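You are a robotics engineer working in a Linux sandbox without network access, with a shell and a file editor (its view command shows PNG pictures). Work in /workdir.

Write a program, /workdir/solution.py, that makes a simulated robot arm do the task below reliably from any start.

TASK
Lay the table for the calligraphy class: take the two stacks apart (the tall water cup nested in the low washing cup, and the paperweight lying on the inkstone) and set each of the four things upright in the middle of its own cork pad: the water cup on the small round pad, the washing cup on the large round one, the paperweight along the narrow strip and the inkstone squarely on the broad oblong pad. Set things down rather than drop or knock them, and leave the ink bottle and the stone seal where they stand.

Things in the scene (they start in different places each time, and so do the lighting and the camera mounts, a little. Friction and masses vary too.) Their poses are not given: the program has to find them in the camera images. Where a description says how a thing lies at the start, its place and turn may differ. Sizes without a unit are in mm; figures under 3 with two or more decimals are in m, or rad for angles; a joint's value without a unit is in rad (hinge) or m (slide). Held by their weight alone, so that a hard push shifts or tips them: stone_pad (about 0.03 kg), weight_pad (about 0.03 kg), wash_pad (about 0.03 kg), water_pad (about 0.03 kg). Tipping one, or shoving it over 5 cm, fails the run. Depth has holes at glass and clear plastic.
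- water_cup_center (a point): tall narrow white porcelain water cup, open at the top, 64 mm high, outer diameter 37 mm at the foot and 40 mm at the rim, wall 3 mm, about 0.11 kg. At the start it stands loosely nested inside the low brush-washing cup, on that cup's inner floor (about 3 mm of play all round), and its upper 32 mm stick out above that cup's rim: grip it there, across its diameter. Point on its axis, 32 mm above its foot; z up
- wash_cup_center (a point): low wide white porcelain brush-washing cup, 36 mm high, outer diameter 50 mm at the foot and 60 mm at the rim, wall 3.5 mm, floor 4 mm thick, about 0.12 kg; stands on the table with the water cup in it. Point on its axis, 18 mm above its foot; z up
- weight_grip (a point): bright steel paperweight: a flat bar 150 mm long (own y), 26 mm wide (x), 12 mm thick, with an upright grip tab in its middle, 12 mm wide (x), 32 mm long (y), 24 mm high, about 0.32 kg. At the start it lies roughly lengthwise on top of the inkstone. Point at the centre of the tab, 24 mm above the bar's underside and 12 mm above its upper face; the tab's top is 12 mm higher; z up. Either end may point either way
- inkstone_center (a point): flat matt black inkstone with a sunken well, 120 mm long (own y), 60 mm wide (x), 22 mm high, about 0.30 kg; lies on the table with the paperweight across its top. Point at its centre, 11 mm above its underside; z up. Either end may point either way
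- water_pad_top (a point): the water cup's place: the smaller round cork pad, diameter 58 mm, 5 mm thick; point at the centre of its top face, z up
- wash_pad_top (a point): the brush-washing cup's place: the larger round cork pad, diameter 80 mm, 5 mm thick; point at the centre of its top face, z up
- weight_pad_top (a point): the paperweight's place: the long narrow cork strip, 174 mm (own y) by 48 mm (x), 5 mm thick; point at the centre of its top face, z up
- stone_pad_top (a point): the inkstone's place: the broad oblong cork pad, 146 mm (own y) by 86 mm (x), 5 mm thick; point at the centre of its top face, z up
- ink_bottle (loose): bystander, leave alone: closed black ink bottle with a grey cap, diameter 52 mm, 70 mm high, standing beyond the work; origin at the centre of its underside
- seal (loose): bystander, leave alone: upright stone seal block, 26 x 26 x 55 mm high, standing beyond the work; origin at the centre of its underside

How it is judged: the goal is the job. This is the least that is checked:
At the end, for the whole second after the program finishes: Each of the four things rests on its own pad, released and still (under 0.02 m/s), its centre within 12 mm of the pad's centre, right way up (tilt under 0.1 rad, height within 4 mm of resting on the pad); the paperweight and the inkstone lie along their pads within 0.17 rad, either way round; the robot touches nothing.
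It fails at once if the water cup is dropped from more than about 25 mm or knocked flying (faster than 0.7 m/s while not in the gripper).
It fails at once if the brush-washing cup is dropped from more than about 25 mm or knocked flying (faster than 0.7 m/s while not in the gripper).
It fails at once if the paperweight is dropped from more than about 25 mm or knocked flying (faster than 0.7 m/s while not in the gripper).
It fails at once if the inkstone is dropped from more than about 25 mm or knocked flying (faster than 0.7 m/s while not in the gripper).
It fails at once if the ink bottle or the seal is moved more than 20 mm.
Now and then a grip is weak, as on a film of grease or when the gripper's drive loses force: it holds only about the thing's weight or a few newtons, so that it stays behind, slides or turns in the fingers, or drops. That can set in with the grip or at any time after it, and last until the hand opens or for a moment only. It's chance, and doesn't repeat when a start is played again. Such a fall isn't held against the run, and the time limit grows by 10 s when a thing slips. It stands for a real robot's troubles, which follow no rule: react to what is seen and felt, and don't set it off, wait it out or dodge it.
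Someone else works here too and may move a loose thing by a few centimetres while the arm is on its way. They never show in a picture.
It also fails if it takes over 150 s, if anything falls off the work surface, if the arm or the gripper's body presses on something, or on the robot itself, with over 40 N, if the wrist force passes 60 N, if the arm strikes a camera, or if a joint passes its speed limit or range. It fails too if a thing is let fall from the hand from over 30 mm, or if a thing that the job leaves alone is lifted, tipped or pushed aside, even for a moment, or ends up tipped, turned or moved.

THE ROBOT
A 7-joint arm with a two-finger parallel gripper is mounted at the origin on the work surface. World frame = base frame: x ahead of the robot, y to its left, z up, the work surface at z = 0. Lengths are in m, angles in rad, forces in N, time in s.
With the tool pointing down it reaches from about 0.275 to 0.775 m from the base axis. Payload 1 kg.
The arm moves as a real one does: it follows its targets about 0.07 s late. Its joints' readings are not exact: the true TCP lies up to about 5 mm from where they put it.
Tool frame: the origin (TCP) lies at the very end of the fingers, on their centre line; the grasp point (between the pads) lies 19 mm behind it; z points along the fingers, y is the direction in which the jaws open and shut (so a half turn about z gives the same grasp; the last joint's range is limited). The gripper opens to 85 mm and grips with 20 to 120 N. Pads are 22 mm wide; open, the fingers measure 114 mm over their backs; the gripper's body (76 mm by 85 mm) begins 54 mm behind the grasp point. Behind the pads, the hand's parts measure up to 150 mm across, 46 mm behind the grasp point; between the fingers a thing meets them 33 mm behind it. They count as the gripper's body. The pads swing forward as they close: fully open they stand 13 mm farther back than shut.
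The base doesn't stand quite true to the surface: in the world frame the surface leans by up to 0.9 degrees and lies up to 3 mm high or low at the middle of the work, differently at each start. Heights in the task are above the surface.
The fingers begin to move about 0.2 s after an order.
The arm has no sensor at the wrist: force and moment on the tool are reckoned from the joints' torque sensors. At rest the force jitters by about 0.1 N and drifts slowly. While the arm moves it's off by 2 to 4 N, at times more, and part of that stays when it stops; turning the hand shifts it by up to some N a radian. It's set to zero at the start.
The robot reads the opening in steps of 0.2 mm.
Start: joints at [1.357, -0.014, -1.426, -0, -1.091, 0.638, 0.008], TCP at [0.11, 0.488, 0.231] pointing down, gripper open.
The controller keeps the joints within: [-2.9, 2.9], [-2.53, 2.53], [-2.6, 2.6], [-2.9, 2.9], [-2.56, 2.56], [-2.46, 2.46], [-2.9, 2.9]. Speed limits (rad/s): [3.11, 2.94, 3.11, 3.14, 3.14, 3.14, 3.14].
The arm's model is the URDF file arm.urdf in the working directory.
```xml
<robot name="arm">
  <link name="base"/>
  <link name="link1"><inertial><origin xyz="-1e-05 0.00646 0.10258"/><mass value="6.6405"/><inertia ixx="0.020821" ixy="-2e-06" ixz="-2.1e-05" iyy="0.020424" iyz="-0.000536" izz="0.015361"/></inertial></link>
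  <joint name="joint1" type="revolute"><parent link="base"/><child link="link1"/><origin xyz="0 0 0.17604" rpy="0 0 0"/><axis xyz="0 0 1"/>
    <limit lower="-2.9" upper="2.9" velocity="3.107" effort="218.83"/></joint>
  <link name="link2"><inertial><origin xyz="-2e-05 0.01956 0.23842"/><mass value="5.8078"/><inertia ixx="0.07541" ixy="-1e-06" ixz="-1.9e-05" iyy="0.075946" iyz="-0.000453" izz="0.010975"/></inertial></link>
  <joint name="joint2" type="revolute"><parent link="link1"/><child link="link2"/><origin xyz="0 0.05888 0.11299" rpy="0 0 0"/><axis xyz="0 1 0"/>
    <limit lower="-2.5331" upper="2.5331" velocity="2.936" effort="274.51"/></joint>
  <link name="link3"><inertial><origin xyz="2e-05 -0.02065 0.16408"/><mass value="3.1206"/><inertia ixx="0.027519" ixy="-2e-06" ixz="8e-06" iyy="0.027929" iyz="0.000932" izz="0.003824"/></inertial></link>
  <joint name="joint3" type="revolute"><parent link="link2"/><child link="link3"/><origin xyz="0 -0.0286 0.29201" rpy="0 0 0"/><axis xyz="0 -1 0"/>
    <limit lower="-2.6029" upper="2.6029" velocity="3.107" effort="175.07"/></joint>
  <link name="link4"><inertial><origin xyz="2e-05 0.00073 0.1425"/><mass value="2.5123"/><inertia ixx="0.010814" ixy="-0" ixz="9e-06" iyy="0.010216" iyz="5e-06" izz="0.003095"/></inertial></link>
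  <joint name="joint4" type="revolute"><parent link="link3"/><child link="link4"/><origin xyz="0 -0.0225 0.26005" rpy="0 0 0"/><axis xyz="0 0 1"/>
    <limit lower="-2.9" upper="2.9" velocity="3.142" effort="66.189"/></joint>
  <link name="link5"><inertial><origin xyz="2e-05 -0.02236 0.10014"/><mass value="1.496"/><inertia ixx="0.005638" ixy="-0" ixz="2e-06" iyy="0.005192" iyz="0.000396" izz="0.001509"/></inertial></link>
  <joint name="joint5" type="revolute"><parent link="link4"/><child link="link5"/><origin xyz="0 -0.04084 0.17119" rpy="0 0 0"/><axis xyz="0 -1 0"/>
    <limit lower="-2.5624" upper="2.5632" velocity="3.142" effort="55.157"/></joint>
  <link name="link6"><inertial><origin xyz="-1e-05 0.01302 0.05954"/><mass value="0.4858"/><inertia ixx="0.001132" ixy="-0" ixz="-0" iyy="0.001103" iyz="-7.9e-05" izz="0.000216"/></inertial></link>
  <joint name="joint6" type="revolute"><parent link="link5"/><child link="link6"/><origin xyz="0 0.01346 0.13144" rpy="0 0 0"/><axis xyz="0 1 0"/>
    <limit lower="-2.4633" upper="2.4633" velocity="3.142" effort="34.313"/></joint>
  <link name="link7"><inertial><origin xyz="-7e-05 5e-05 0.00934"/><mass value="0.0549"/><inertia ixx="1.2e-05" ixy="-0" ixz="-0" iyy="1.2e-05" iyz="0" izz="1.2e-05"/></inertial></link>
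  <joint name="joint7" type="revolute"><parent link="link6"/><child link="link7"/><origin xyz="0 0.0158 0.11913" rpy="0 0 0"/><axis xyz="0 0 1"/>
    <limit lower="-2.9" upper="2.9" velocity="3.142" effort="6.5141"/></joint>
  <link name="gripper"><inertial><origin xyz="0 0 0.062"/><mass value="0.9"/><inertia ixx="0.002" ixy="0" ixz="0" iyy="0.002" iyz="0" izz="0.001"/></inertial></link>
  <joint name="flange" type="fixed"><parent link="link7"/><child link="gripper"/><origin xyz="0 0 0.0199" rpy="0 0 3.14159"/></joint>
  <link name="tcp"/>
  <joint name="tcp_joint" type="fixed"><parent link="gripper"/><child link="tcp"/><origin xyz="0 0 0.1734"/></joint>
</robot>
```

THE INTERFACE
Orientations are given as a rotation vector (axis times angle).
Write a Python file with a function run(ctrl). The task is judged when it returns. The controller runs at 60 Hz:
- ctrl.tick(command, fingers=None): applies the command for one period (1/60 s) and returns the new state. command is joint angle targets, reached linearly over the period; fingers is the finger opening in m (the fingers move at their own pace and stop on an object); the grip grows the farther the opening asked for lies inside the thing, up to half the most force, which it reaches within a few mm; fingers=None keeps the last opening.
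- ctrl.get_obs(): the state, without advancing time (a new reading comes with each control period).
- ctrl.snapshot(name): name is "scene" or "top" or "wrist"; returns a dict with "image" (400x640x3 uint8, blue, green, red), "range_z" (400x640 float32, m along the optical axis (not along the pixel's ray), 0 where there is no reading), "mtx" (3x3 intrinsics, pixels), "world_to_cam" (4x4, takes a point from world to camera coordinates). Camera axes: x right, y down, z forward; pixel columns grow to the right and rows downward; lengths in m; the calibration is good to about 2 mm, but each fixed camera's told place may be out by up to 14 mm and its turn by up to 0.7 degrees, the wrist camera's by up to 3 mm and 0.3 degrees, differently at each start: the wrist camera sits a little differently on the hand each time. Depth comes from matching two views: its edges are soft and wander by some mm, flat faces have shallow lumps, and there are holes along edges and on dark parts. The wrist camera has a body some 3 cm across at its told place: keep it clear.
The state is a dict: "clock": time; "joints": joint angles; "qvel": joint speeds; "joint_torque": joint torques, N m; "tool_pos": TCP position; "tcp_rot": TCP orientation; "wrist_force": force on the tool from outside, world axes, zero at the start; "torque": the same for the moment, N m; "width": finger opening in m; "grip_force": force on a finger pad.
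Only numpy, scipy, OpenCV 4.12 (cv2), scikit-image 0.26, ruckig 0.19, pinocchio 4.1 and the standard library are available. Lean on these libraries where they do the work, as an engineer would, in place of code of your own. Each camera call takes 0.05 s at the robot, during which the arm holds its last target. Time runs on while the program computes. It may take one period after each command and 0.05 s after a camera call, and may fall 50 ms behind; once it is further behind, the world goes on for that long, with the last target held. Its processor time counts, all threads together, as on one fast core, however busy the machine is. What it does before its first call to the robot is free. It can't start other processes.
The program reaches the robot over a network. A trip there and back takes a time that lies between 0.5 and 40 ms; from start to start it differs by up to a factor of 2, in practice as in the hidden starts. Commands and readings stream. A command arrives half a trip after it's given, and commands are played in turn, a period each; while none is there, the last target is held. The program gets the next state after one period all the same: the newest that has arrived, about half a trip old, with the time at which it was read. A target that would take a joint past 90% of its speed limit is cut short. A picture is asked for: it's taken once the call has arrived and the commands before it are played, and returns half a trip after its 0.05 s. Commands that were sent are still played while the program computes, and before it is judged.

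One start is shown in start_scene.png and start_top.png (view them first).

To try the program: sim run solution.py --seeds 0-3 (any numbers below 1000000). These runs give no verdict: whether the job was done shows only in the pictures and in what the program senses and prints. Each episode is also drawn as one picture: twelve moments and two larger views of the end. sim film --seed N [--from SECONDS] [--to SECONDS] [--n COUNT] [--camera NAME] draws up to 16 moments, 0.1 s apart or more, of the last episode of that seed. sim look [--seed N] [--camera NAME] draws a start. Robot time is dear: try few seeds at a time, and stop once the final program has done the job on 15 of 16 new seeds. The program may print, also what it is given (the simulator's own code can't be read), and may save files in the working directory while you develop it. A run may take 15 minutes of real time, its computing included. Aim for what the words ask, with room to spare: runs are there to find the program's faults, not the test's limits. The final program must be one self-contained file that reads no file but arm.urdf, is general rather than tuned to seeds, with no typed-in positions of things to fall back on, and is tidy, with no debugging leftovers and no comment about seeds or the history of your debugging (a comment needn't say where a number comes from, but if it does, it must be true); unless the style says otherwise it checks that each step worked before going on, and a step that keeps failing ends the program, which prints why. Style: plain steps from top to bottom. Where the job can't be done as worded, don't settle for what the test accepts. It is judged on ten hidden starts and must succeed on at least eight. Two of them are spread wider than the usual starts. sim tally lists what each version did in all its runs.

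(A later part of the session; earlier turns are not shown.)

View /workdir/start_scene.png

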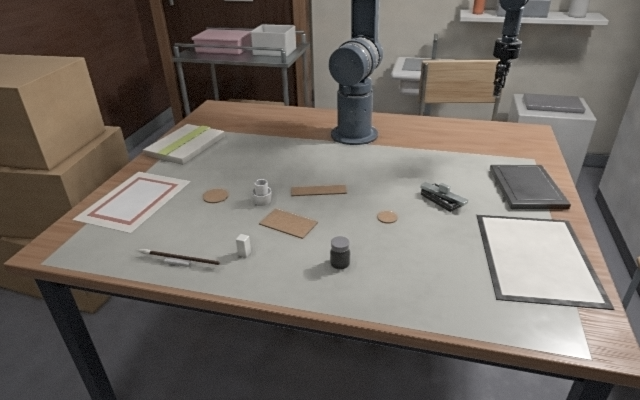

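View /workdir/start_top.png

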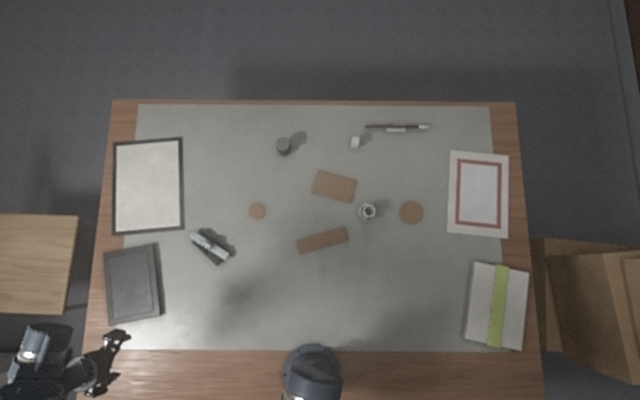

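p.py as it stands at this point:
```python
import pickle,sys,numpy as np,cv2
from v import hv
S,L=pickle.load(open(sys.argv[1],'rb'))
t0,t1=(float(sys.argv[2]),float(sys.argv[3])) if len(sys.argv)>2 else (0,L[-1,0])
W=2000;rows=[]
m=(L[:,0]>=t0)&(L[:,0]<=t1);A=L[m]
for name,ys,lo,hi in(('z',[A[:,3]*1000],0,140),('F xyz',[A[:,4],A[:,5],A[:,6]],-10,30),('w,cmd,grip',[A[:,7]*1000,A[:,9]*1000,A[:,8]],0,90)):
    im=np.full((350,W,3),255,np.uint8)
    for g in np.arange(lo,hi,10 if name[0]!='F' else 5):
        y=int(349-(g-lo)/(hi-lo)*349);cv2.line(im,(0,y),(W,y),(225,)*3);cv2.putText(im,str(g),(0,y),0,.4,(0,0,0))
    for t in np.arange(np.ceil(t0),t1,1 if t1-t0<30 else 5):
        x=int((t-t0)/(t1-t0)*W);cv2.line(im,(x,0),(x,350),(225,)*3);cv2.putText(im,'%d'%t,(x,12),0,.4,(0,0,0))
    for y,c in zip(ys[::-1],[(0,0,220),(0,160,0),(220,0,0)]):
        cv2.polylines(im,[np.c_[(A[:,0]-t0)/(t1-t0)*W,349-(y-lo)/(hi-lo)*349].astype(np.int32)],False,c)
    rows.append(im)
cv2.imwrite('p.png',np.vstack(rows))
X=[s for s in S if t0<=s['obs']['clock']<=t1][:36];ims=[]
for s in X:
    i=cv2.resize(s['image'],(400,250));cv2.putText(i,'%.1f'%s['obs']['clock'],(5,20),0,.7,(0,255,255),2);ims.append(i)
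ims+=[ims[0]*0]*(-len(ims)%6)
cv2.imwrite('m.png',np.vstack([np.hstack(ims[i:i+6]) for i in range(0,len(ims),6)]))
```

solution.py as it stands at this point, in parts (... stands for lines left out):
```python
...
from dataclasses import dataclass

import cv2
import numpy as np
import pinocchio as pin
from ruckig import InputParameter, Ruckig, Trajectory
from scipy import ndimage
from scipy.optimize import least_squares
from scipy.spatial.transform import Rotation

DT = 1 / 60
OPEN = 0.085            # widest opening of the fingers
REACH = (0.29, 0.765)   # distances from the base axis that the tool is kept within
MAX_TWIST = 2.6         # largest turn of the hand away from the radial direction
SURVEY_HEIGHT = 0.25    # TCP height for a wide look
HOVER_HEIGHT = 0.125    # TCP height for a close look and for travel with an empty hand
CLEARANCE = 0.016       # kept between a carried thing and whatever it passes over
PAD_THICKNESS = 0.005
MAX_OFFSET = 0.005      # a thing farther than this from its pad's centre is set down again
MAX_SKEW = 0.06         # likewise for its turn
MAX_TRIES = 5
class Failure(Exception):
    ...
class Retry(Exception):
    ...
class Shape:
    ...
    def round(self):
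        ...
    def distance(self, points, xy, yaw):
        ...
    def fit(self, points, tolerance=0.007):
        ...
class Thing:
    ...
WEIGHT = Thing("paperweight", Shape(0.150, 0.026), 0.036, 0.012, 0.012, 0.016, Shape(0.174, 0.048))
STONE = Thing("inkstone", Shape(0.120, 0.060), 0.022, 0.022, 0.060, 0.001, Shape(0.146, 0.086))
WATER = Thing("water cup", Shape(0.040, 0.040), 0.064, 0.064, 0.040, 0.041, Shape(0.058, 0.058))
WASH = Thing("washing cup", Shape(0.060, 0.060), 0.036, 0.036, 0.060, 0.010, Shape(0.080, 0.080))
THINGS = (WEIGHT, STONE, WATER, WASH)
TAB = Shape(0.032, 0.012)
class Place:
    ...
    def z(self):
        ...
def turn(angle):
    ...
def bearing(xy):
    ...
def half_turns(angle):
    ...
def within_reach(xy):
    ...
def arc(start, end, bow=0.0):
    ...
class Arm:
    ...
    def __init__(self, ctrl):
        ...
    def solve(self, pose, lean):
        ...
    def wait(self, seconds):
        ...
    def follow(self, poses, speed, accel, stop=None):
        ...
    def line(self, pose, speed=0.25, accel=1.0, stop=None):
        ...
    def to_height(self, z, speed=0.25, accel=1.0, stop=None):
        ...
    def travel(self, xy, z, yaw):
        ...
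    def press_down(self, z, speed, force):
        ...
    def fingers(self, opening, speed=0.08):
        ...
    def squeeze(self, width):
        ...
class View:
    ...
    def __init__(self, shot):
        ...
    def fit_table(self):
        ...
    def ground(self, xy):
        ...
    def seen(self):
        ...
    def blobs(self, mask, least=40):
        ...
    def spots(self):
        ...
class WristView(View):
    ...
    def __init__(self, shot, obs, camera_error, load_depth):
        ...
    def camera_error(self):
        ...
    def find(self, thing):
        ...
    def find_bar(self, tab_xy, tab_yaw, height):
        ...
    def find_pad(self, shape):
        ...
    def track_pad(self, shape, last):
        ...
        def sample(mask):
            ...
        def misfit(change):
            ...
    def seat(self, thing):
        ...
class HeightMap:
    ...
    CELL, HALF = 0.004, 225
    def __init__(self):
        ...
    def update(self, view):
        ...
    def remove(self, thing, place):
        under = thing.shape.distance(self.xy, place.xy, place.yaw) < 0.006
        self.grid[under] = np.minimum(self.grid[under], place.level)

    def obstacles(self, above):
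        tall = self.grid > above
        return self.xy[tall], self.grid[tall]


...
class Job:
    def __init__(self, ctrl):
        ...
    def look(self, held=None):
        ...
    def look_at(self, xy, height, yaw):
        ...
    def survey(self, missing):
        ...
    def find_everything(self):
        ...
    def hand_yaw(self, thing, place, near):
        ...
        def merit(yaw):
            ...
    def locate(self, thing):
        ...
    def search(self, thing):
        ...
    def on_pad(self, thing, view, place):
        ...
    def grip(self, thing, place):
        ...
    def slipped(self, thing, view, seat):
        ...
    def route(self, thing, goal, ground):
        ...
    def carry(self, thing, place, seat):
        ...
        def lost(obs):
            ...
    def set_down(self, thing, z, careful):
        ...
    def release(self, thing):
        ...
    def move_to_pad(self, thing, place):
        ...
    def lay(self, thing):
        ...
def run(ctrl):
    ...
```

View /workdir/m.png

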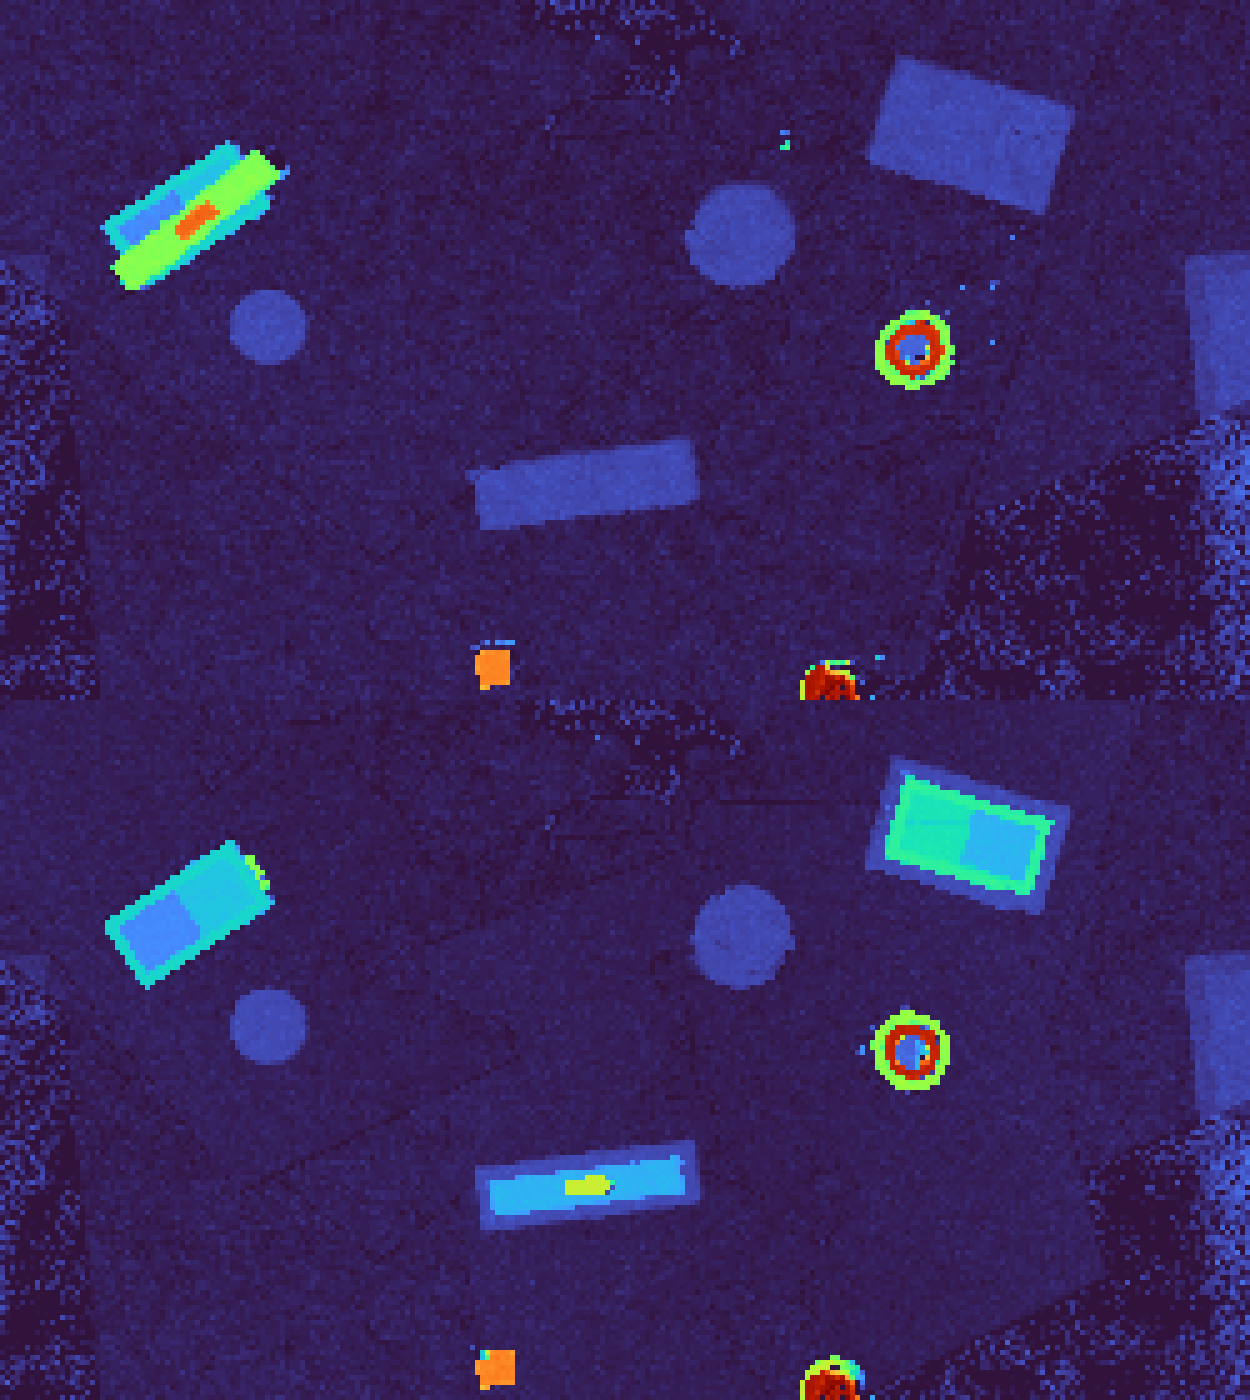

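```bash
cd /workdir; python3 - <<'E'
s=open('solution.py').read()
def rep(a,b):
    global s
    assert s.count(a)==1,a
    s=s.replace(a,b)
rep('''        under = thing.shape.distance(self.xy, place.xy, place.yaw) < 0.006
        self.grid[under] = np.minimum(self.grid[under], place.level)
''','''        """Cut a lifted thing down to the height of what lies closely around it."""
        distance = thing.shape.distance(self.xy, place.xy, place.yaw)
        around = np.percentile(self.grid[(distance >= 0.007) & (distance < 0.012)], 90)
        under = distance < 0.007
        self.grid[under] = np.minimum(self.grid[under], max(around, place.level))
''')
rep("        tall = self.grid > above\n","        tall = remove_small_objects(self.grid > above, max_size=5, connectivity=2)\n")
rep("import Rotation\n","import Rotation\nfrom skimage.morphology import remove_small_objects\n")
open('solution.py','w').write(s)
E
python3 -c "
import solution as s;print(s.HeightMap().obstacles(.01))"; cat solution.py devtail.py > dev.py; sim run dev.py --seeds 2-9
```

```text
(array([], shape=(0, 2), dtype=float64), array([], dtype=float64))
seed 2: ran (77.67 s, 2.76 s of it while the program computed)
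  peaks (forces smoothed over 0.04 s; joint_speed as a share of its limit): {'wrist_N': 28.28, 'joint_speed': 0.62}; upsets: ['water_pad was moved 19 mm at 7.1 s']
  printed:
    21.7 paperweight: 2.3 mm and 0.000 rad off its pad's centre, 4.7 mm above the table
    38.2 inkstone: 2.5 mm and 0.005 rad off its pad's centre, 4.1 mm above the table
    55.6 water cup: 0.6 mm and 0.000 rad off its pad's centre, 4.0 mm above the table
    70.9 washing cup: 0.7 mm and 0.000 rad off its pad's centre, 4.1 mm above the table
    72.5 water cup: 1.0 mm and 0.000 rad off its pad's centre, 4.0 mm above the table
    74.7 inkstone: 2.4 mm and 0.005 rad off its pad's centre, 4.1 mm above the table
    76.3 paperweight: 1.9 mm and 0.001 rad off its pad's centre, 4.7 mm above the table
    76.3 All four things stand on their pads.
    data/r_216883563.pkl seats [[-0.2, -1.2], [-0.2, -1.0], [-0.2, -1.0], [-0.2, -0.9], [1.0, -1.5], [1.0, -0.9], [1.0, -1.0], [0.8, -0.9], [0.8, -1.0], [0.4, -0.8], [0.3, -0.5], [0.6, -0.6], [0.5, -0.6], [0.4, -1.6], [0.3, -0.7], [0.3, -0.7], [0.4, -0.8]]
seed 3: ran (70.63 s, 2.73 s of it while the program computed)
  peaks (forces smoothed over 0.04 s; joint_speed as a share of its limit): {'wrist_N': 27.76, 'joint_speed': 0.57}; upsets: ['water_pad was moved 25 mm at 3.5 s']
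  printed:
    22.2 paperweight: 0.3 mm and 0.003 rad off its pad's centre, 4.3 mm above the table
    38.2 inkstone: 0.1 mm and 0.009 rad off its pad's centre, 3.9 mm above the table
    51.3 water cup: 0.9 mm and 0.000 rad off its pad's centre, 3.7 mm above the table
    63.3 washing cup: 1.9 mm and 0.000 rad off its pad's centre, 3.9 mm above the table
    64.4 water cup: 1.0 mm and 0.000 rad off its pad's centre, 3.7 mm above the table
    66.5 inkstone: 0.3 mm and 0.007 rad off its pad's centre, 3.9 mm above the table
    69.3 paperweight: 0.7 mm and 0.000 rad off its pad's centre, 4.3 mm above the table
    69.3 All four things stand on their pads.
    data/r_216876196.pkl seats [[-0.7, -0.9], [-0.7, -0.7], [-0.7, -0.7], [-0.7, -0.7], [0.6, -1.1], [1.1, -0.6], [1.3, -0.5], [1.0, -0.5], [0.7, -0.9], [0.8, -0.5], [0.7, -0.5], [0.6, -0.4], [1.2, -1.2], [1.2, -0.6], [1.3, -0.6], [1.2, -0.7]]
seed 4: ran (77.07 s, 2.92 s of it while the program computed)
  peaks (forces smoothed over 0.04 s; joint_speed as a share of its limit): {'wrist_N': 28.09, 'joint_speed': 0.65}
  printed:
    22.9 paperweight: 0.1 mm and 0.002 rad off its pad's centre, 4.3 mm above the table
    38.3 inkstone: 0.9 mm and 0.004 rad off its pad's centre, 3.9 mm above the table
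    54.8 water cup: 0.9 mm and 0.000 rad off its pad's centre, 3.7 mm above the table
    69.8 washing cup: 0.7 mm and 0.000 rad off its pad's centre, 3.8 mm above the table
    71.2 water cup: 0.7 mm and 0.000 rad off its pad's centre, 3.6 mm above the table
    72.8 inkstone: 0.8 mm and 0.005 rad off its pad's centre, 3.8 mm above the table
    75.7 paperweight: 0.4 mm and 0.001 rad off its pad's centre, 4.2 mm above the table
    75.7 All four things stand on their pads.
    data/r_216883438.pkl seats [[-0.8, -0.9], [-0.5, -0.7], [-0.5, -0.6], [-0.5, -0.7], [-0.1, -0.6], [0.2, 0.3], [0.0, 0.4], [0.3, 0.2], [0.5, -0.7], [0.5, -0.3], [0.3, -0.2], [0.4, -0.1], [0.3, -1.1], [0.4, -0.2], [0.5, -0.1], [0.4, -0.2]]
seed 5: stopped at 77.84 s: the program stopped with an error, or used up its computing time (77.84 s, 3.35 s of it while the program computed)
  peaks (forces smoothed over 0.04 s; joint_speed as a share of its limit): {'wrist_N': 28.38, 'joint_speed': 0.54}
  printed:
    Traceback (most recent call last):
      File "/workdir/dev.py", line 647, in run
        pickle.dump((S,np.array(L)),open(n,'wb'))
        ~~~~~~~~~~~^^^^^^^^^^^^^^^^^^^^^^^^^^^^^^
    OSError: [Errno 27] File too large
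    27.2 paperweight: 0.8 mm and 0.002 rad off its pad's centre, 4.6 mm above the table
    43.7 inkstone: 0.7 mm and 0.013 rad off its pad's centre, 4.1 mm above the table
    59.3 water cup: 0.3 mm and 0.000 rad off its pad's centre, 4.1 mm above the table
    73.2 washing cup: 1.1 mm and 0.000 rad off its pad's centre, 4.1 mm above the table
    74.7 water cup: 0.1 mm and 0.000 rad off its pad's centre, 4.0 mm above the table
    76.2 inkstone: 1.5 mm and 0.006 rad off its pad's centre, 4.1 mm above the table
    77.8 paperweight: 0.4 mm and 0.005 rad off its pad's centre, 4.5 mm above the table
    77.8 All four things stand on their pads.
    data/r_216889734.pkl seats [[-0.3, -1.2], [-0.4, -1.0], [-0.4, -0.9], [-0.4, -0.8], [0.9, -1.6], [0.9, -1.0], [0.8, -1.1], [0.9, -1.0], [0.1, -1.3], [-0.1, -0.8], [-0.1, -0.7], [-0.1, -0.8], [0.6, -1.6], [0.5, -0.8], [0.5, -0.6], [0.7, -0.6]]
seed 6: stopped at 91.47 s: the program stopped with an error, or used up its computing time (91.47 s, 2.93 s of it while the program computed)
  peaks (forces smoothed over 0.04 s; joint_speed as a share of its limit): {'wrist_N': 31.61, 'joint_speed': 0.61}
  printed:
    Traceback (most recent call last):
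      File "/workdir/dev.py", line 647, in run
        pickle.dump((S,np.array(L)),open(n,'wb'))
        ~~~~~~~~~~~^^^^^^^^^^^^^^^^^^^^^^^^^^^^^^
    OSError: [Errno 27] File too large
    23.2 paperweight: 2.4 mm and 0.006 rad off its pad's centre, 4.4 mm above the table
    37.7 inkstone: 0.4 mm and 0.001 rad off its pad's centre, 4.0 mm above the table
    52.7 water cup: 0.3 mm and 0.000 rad off its pad's centre, 3.8 mm above the table
    61.8 washing cup: it slipped as it was lifted; trying again
    71.7 washing cup: it slipped as it was lifted; trying again
    85.2 washing cup: 0.8 mm and 0.000 rad off its pad's centre, 3.9 mm above the table
    86.4 water cup: 0.4 mm and 0.000 rad off its pad's centre, 3.7 mm above the table
    88.7 inkstone: 0.5 mm and 0.002 rad off its pad's centre, 3.9 mm above the table
    91.5 paperweight: 1.9 mm and 0.002 rad off its pad's centre, 4.4 mm above the table
    91.5 All four things stand on their pads.
    data/r_217036082.pkl seats [[0.3, -0.9], [0.3, -0.7], [0.3, -0.7], [0.3, -0.6], [1.4, -1.1], [1.4, -0.7], [1.4, -0.6], [1.4, -0.6], [0.2, -0.8], [-0.1, -0.4], [-0.0, -0.3], [0.1, -0.2], [-0.1, -0.9], [-0.2, -0.6], [-1.3, 11.5], [0.8, -1.1], [0.4, -0.2], [inf, inf], [0.6, -1.1], [0.4, -0.5], [0.4, -0.4], [0.4, -0.4]]
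seed 7: ran (76.14 s, 2.98 s of it while the program computed)
  peaks (forces smoothed over 0.04 s; joint_speed as a share of its limit): {'wrist_N': 27.36, 'joint_speed': 0.61}
  printed:
    25.5 paperweight: 1.5 mm and 0.002 rad off its pad's centre, 4.4 mm above the table
    42.5 inkstone: 1.6 mm and 0.005 rad off its pad's centre, 4.0 mm above the table
    55.7 water cup: 0.7 mm and 0.000 rad off its pad's centre, 3.9 mm above the table
    70.0 washing cup: 1.2 mm and 0.000 rad off its pad's centre, 3.8 mm above the table
    71.6 water cup: 0.9 mm and 0.000 rad off its pad's centre, 3.8 mm above the table
    73.5 inkstone: 1.3 mm and 0.003 rad off its pad's centre, 3.9 mm above the table
    74.8 paperweight: 1.2 mm and 0.004 rad off its pad's centre, 4.5 mm above the table
    74.8 All four things stand on their pads.
    data/r_216988666.pkl seats [[-0.7, -1.1], [-0.7, -0.8], [-0.7, -0.8], [-0.7, -0.8], [1.2, -1.0], [1.1, -0.5], [1.1, -0.4], [1.2, -0.3], [0.6, -1.0], [0.6, -0.7], [0.5, -0.7], [0.6, -0.7], [0.5, -1.4], [1.0, -0.6], [1.0, -0.6], [1.0, -0.5]]
seed 8: ran (71.69 s, 2.52 s of it while the program computed)
  peaks (forces smoothed over 0.04 s; joint_speed as a share of its limit): {'wrist_N': 29.69, 'joint_speed': 0.61}; upsets: ['water_pad was moved 16 mm at 8.5 s']
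  printed:
    21.8 paperweight: 0.5 mm and 0.000 rad off its pad's centre, 4.5 mm above the table
    36.1 inkstone: 0.5 mm and 0.007 rad off its pad's centre, 4.0 mm above the table
    50.6 water cup: 0.2 mm and 0.000 rad off its pad's centre, 4.0 mm above the table
    64.7 washing cup: 0.8 mm and 0.000 rad off its pad's centre, 4.1 mm above the table
    66.1 water cup: 0.2 mm and 0.000 rad off its pad's centre, 4.0 mm above the table
    67.8 inkstone: 0.3 mm and 0.000 rad off its pad's centre, 3.9 mm above the table
    70.4 paperweight: 0.0 mm and 0.000 rad off its pad's centre, 4.6 mm above the table
    70.4 All four things stand on their pads.
    data/r_216986178.pkl seats [[0.0, -1.1], [-0.0, -1.0], [-0.0, -0.9], [-0.3, -0.8], [1.3, -1.3], [1.3, -0.7], [1.3, -0.8], [1.3, -0.6], [0.3, -1.3], [0.5, -1.3], [0.6, -1.1], [0.4, -1.3], [0.5, -1.3], [1.1, -1.6], [0.7, -0.6], [0.9, -0.5], [0.9, -0.5]]
seed 9: ran (73.08 s, 2.35 s of it while the program computed)
  peaks (forces smoothed over 0.04 s; joint_speed as a share of its limit): {'wrist_N': 30.18, 'joint_speed': 0.43}; upsets: ['water_pad was moved 22 mm at 10.9 s']
  printed:
    24.3 paperweight: 0.6 mm and 0.000 rad off its pad's centre, 4.5 mm above the table
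    39.9 inkstone: 0.7 mm and 0.007 rad off its pad's centre, 3.9 mm above the table
    54.0 water cup: 0.7 mm and 0.000 rad off its pad's centre, 3.7 mm above the table
    66.4 washing cup: 0.2 mm and 0.000 rad off its pad's centre, 3.9 mm above the table
    68.2 water cup: 0.7 mm and 0.000 rad off its pad's centre, 3.6 mm above the table
    70.5 inkstone: 0.5 mm and 0.004 rad off its pad's centre, 3.9 mm above the table
    71.8 paperweight: 0.6 mm and 0.002 rad off its pad's centre, 4.4 mm above the table
    71.8 All four things stand on their pads.
    data/r_217001780.pkl seats [[-0.9, -0.8], [-0.8, -0.6], [-0.9, -0.6], [-0.8, -0.6], [0.3, -1.0], [0.6, -0.6], [0.4, -0.6], [0.5, -0.4], [0.4, -0.8], [0.5, -0.4], [0.6, -0.3], [0.7, -0.3], [-0.3, -1.1], [-0.3, -0.5], [-0.3, -0.5], [-0.4, -0.5]]
seed 2 drawn, picture: /workdir/pics/film_12_2.png
seed 3 drawn, picture: /workdir/pics/film_12_3.png
seed 4 drawn, picture: /workdir/pics/film_12_4.png
seed 5 drawn, picture: /workdir/pics/film_12_5.png
seed 6 drawn, picture: /workdir/pics/film_12_6.png
seed 7 drawn, picture: /workdir/pics/film_12_7.png
seed 8 drawn, picture: /workdir/pics/film_12_8.png
seed 9 drawn, picture: /workdir/pics/film_12_9.png
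8 run
```

```bash
cd /workdir; ls -la data | head -20; python3 p.py data/r_216883563.pkl 24 32; sim film --seed 6 --from 57 --to 72 --n 16 --camera wrist
```

View /workdir/p.png

```text
total 678980
drwxr-xr-x 2 agent agent     4096 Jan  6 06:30 .
drwxr-xr-x 4 agent agent     4096 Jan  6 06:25 ..
-rw-r--r-- 1 agent agent 30479649 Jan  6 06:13 c_1799216030743.pkl
-rw-r--r-- 1 agent agent 30479649 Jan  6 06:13 c_1799216031313.pkl
-rw-r--r-- 1 agent agent 61591393 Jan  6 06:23 r_216637216.pkl
-rw-r--r-- 1 agent agent 63417094 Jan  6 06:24 r_216642394.pkl
-rw-r--r-- 1 agent agent 61577633 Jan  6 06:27 r_216876196.pkl
-rw-r--r-- 1 agent agent 63428934 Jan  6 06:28 r_216883438.pkl
-rw-r--r-- 1 agent agent 59852626 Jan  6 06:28 r_216883563.pkl
-rw-r--r-- 1 agent agent 67108864 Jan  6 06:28 r_216889734.pkl
-rw-r--r-- 1 agent agent 63381948 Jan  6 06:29 r_216986178.pkl
-rw-r--r-- 1 agent agent 63421414 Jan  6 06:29 r_216988666.pkl
-rw-r--r-- 1 agent agent 63397574 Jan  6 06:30 r_217001780.pkl
-rw-r--r-- 1 agent agent 67108864 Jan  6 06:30 r_217036082.pkl
picture: /workdir/pics/part_0_6.png
```

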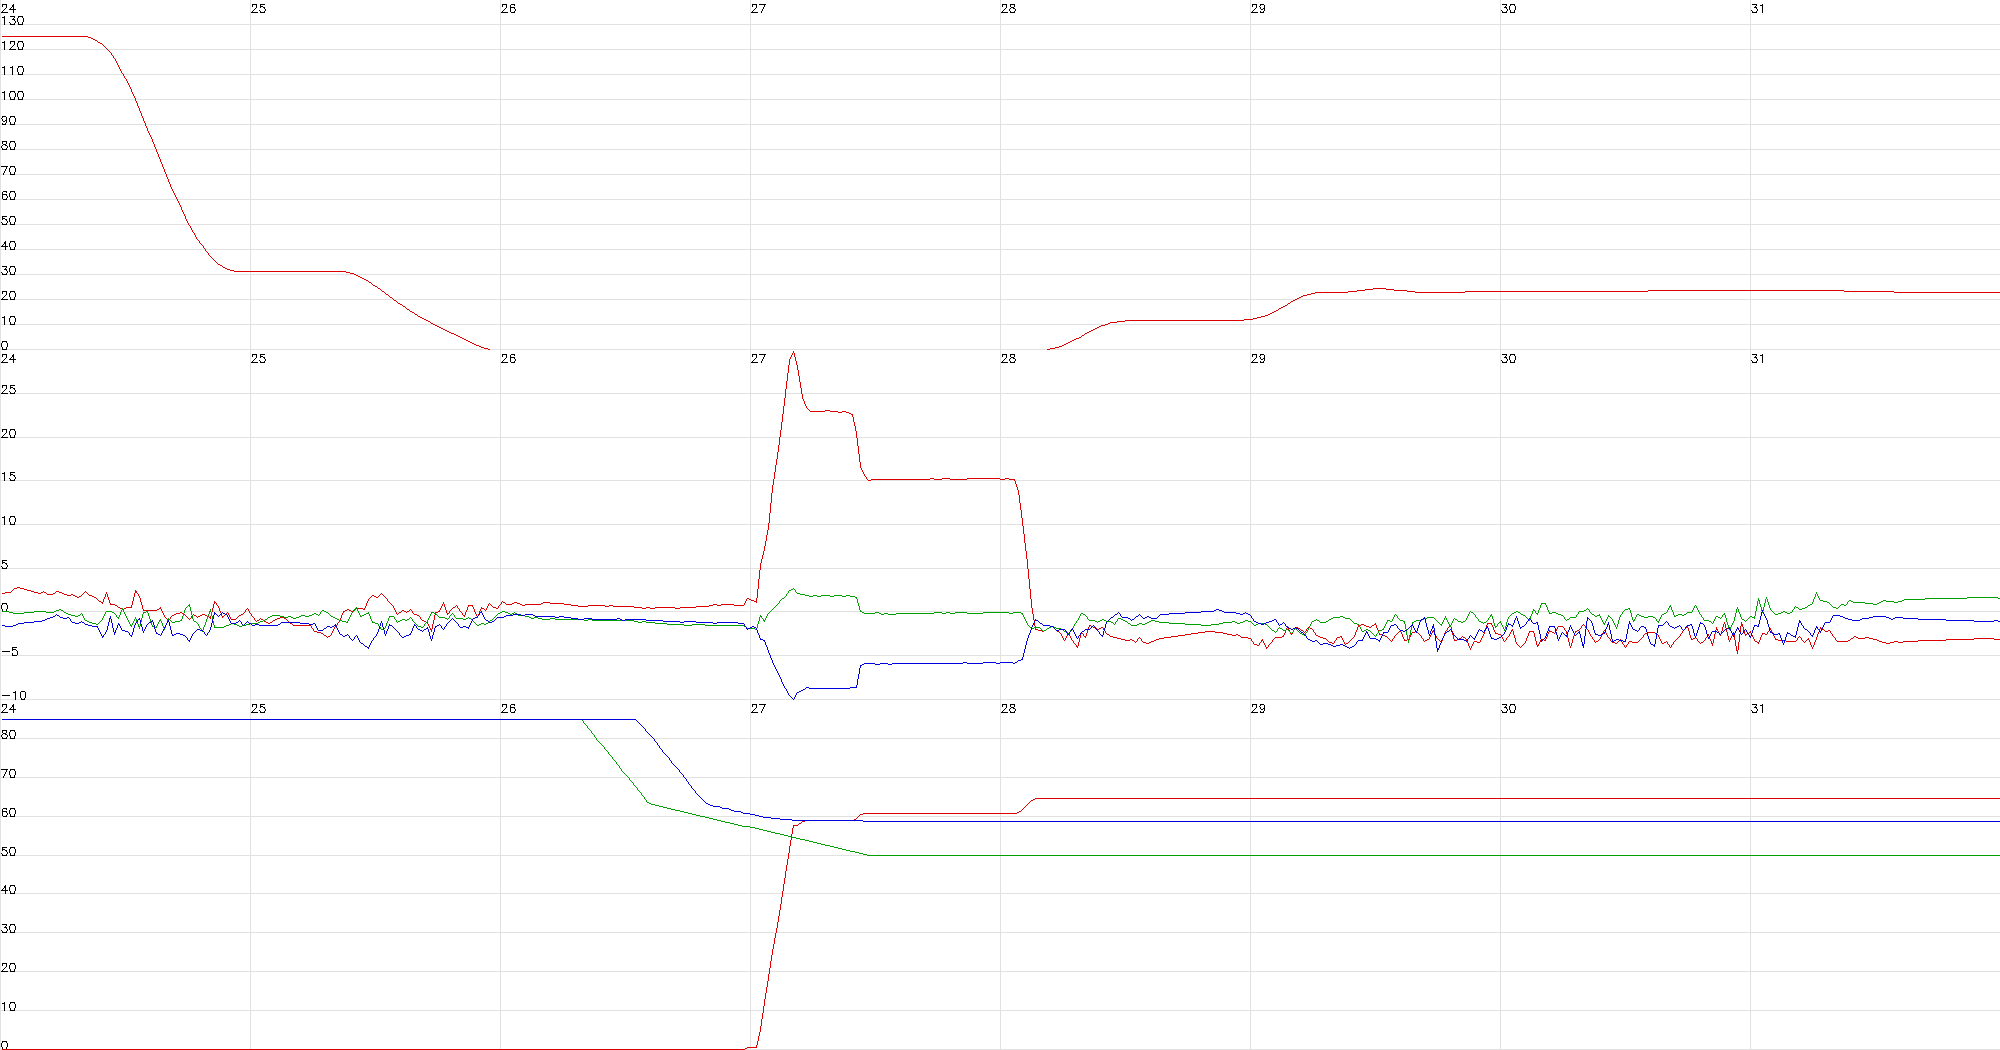

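View /workdir/pics/part_0_6.png

```bash
cd /workdir; python3 - <<'E'
import pickle,numpy as np
np.set_printoptions(precision=2,suppress=True,linewidth=150)
S,L=pickle.load(open('data/r_216883563.pkl','rb'))
for a,b in((26.9,28.3),(35,37)):
  m=(L[:,0]>a)&(L[:,0]<b);print((L[m][::4][:,[0,3,6,7,8]]*[1,1000,1,1000,1]))
E
```

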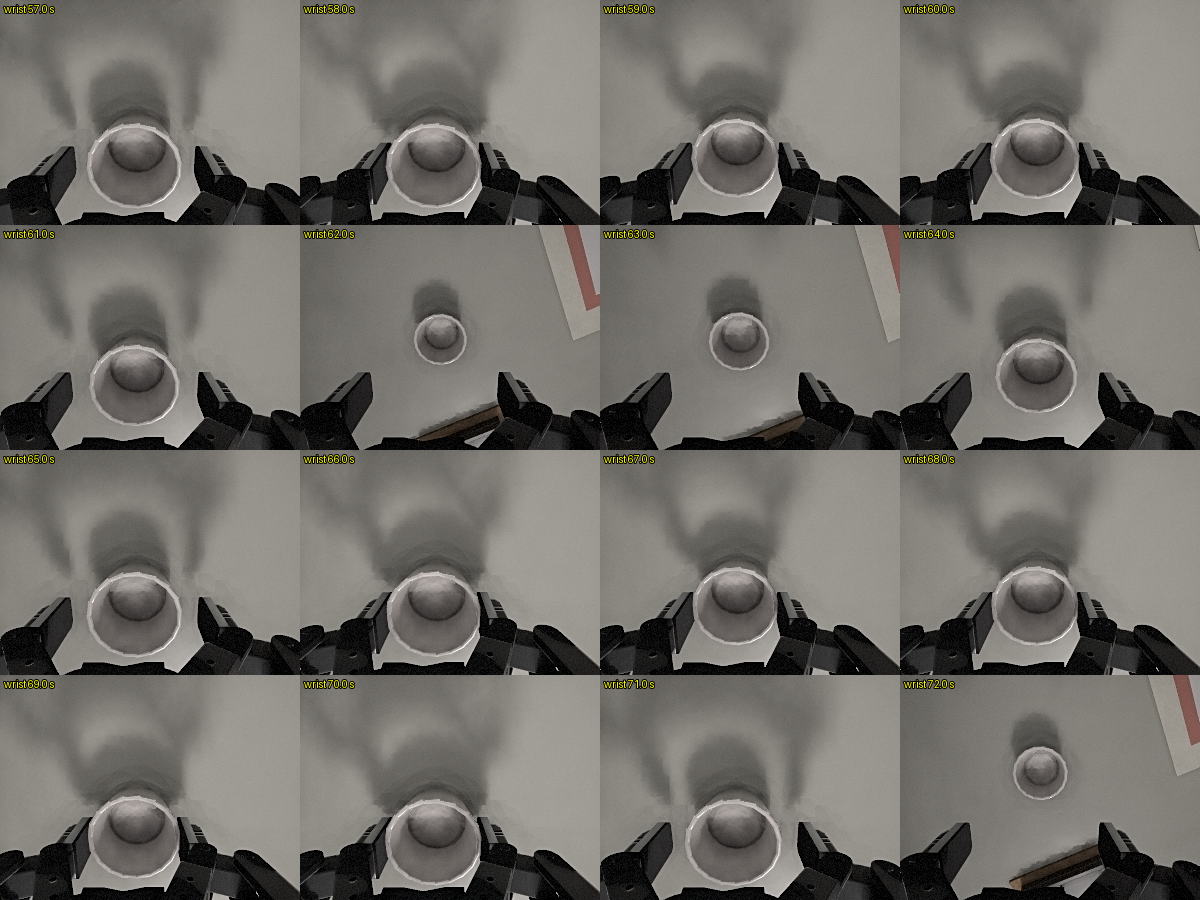

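```text
[[26.91 -1.34  0.83 61.94  0.  ]
 [26.98 -1.33  0.74 60.83  0.  ]
 [27.04 -1.28  5.31 59.88  4.97]
 [27.11 -1.16 17.9  59.41 31.78]
 [27.18 -1.02 29.85 58.93 57.61]
 [27.24 -0.98 22.92 58.93 59.02]
 [27.31 -0.97 23.02 58.93 59.02]
 [27.38 -0.97 22.92 58.93 59.02]
 [27.44 -0.94 16.65 58.93 60.45]
 [27.51 -0.93 15.18 58.78 60.76]
 [27.57 -0.93 15.16 58.78 60.77]
 [27.64 -0.93 15.21 58.78 60.77]
 [27.71 -0.93 15.17 58.78 60.77]
 [27.77 -0.93 15.23 58.78 60.77]
 [27.84 -0.93 15.13 58.78 60.77]
 [27.98 -0.93 15.25 58.78 60.77]
 [28.04 -0.93 15.17 58.78 60.77]
 [28.11 -0.87  5.51 58.78 62.98]
 [28.18 -0.5  -2.29 58.78 64.67]
 [28.24  1.17 -2.44 58.78 64.67]]
[[ 35.02   5.27  -0.76  84.06   0.  ]
 [ 35.08   5.28  -0.84  84.06   0.  ]
 [ 35.15   6.72  -1.83  84.06   0.  ]
 [ 35.22  13.91  -1.45  84.06   0.  ]
 [ 35.28  28.41  -1.36  84.06   0.  ]
 [ 35.35  47.37  -1.74  84.06   0.  ]
 [ 35.42  66.53   0.5   84.06   0.  ]
 [ 35.48  84.32   0.34  84.06   0.  ]
 [ 35.55 100.39  -1.06  84.06   0.  ]
 [ 35.62 113.65   0.72  84.06   0.  ]
 [ 35.68 122.43   0.34  84.06   0.  ]
 [ 35.75 126.06  -0.42  84.06   0.  ]
 [ 35.82 126.19   0.58  84.06   0.  ]
 [ 35.88 126.17  -0.15  84.06   0.  ]
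 [ 35.95 126.16  -0.95  84.06   0.  ]
 [ 36.02 126.15  -0.15  84.85   0.  ]
 [ 36.08 126.14  -1.26  85.     0.  ]
 [ 36.15 126.12  -0.95  85.     0.  ]
 [ 36.22 126.11  -1.11  85.     0.  ]
 [ 36.28 126.09  -0.08  85.     0.  ]
 [ 36.35 126.08   0.22  85.     0.  ]
 [ 36.42 126.06   0.26  85.     0.  ]
 [ 36.48 126.03  -0.55  85.     0.  ]
 [ 36.55 125.85  -1.76  85.     0.  ]
 [ 36.62 125.79  -0.69  85.     0.  ]
 [ 36.68 125.8    1.18  85.     0.  ]
 [ 36.75 125.83  -1.5   85.     0.  ]
 [ 36.82 125.85   0.02  85.     0.  ]
 [ 36.88 125.84   0.16  85.     0.  ]
 [ 36.95 125.84   0.79  85.     0.  ]]
```

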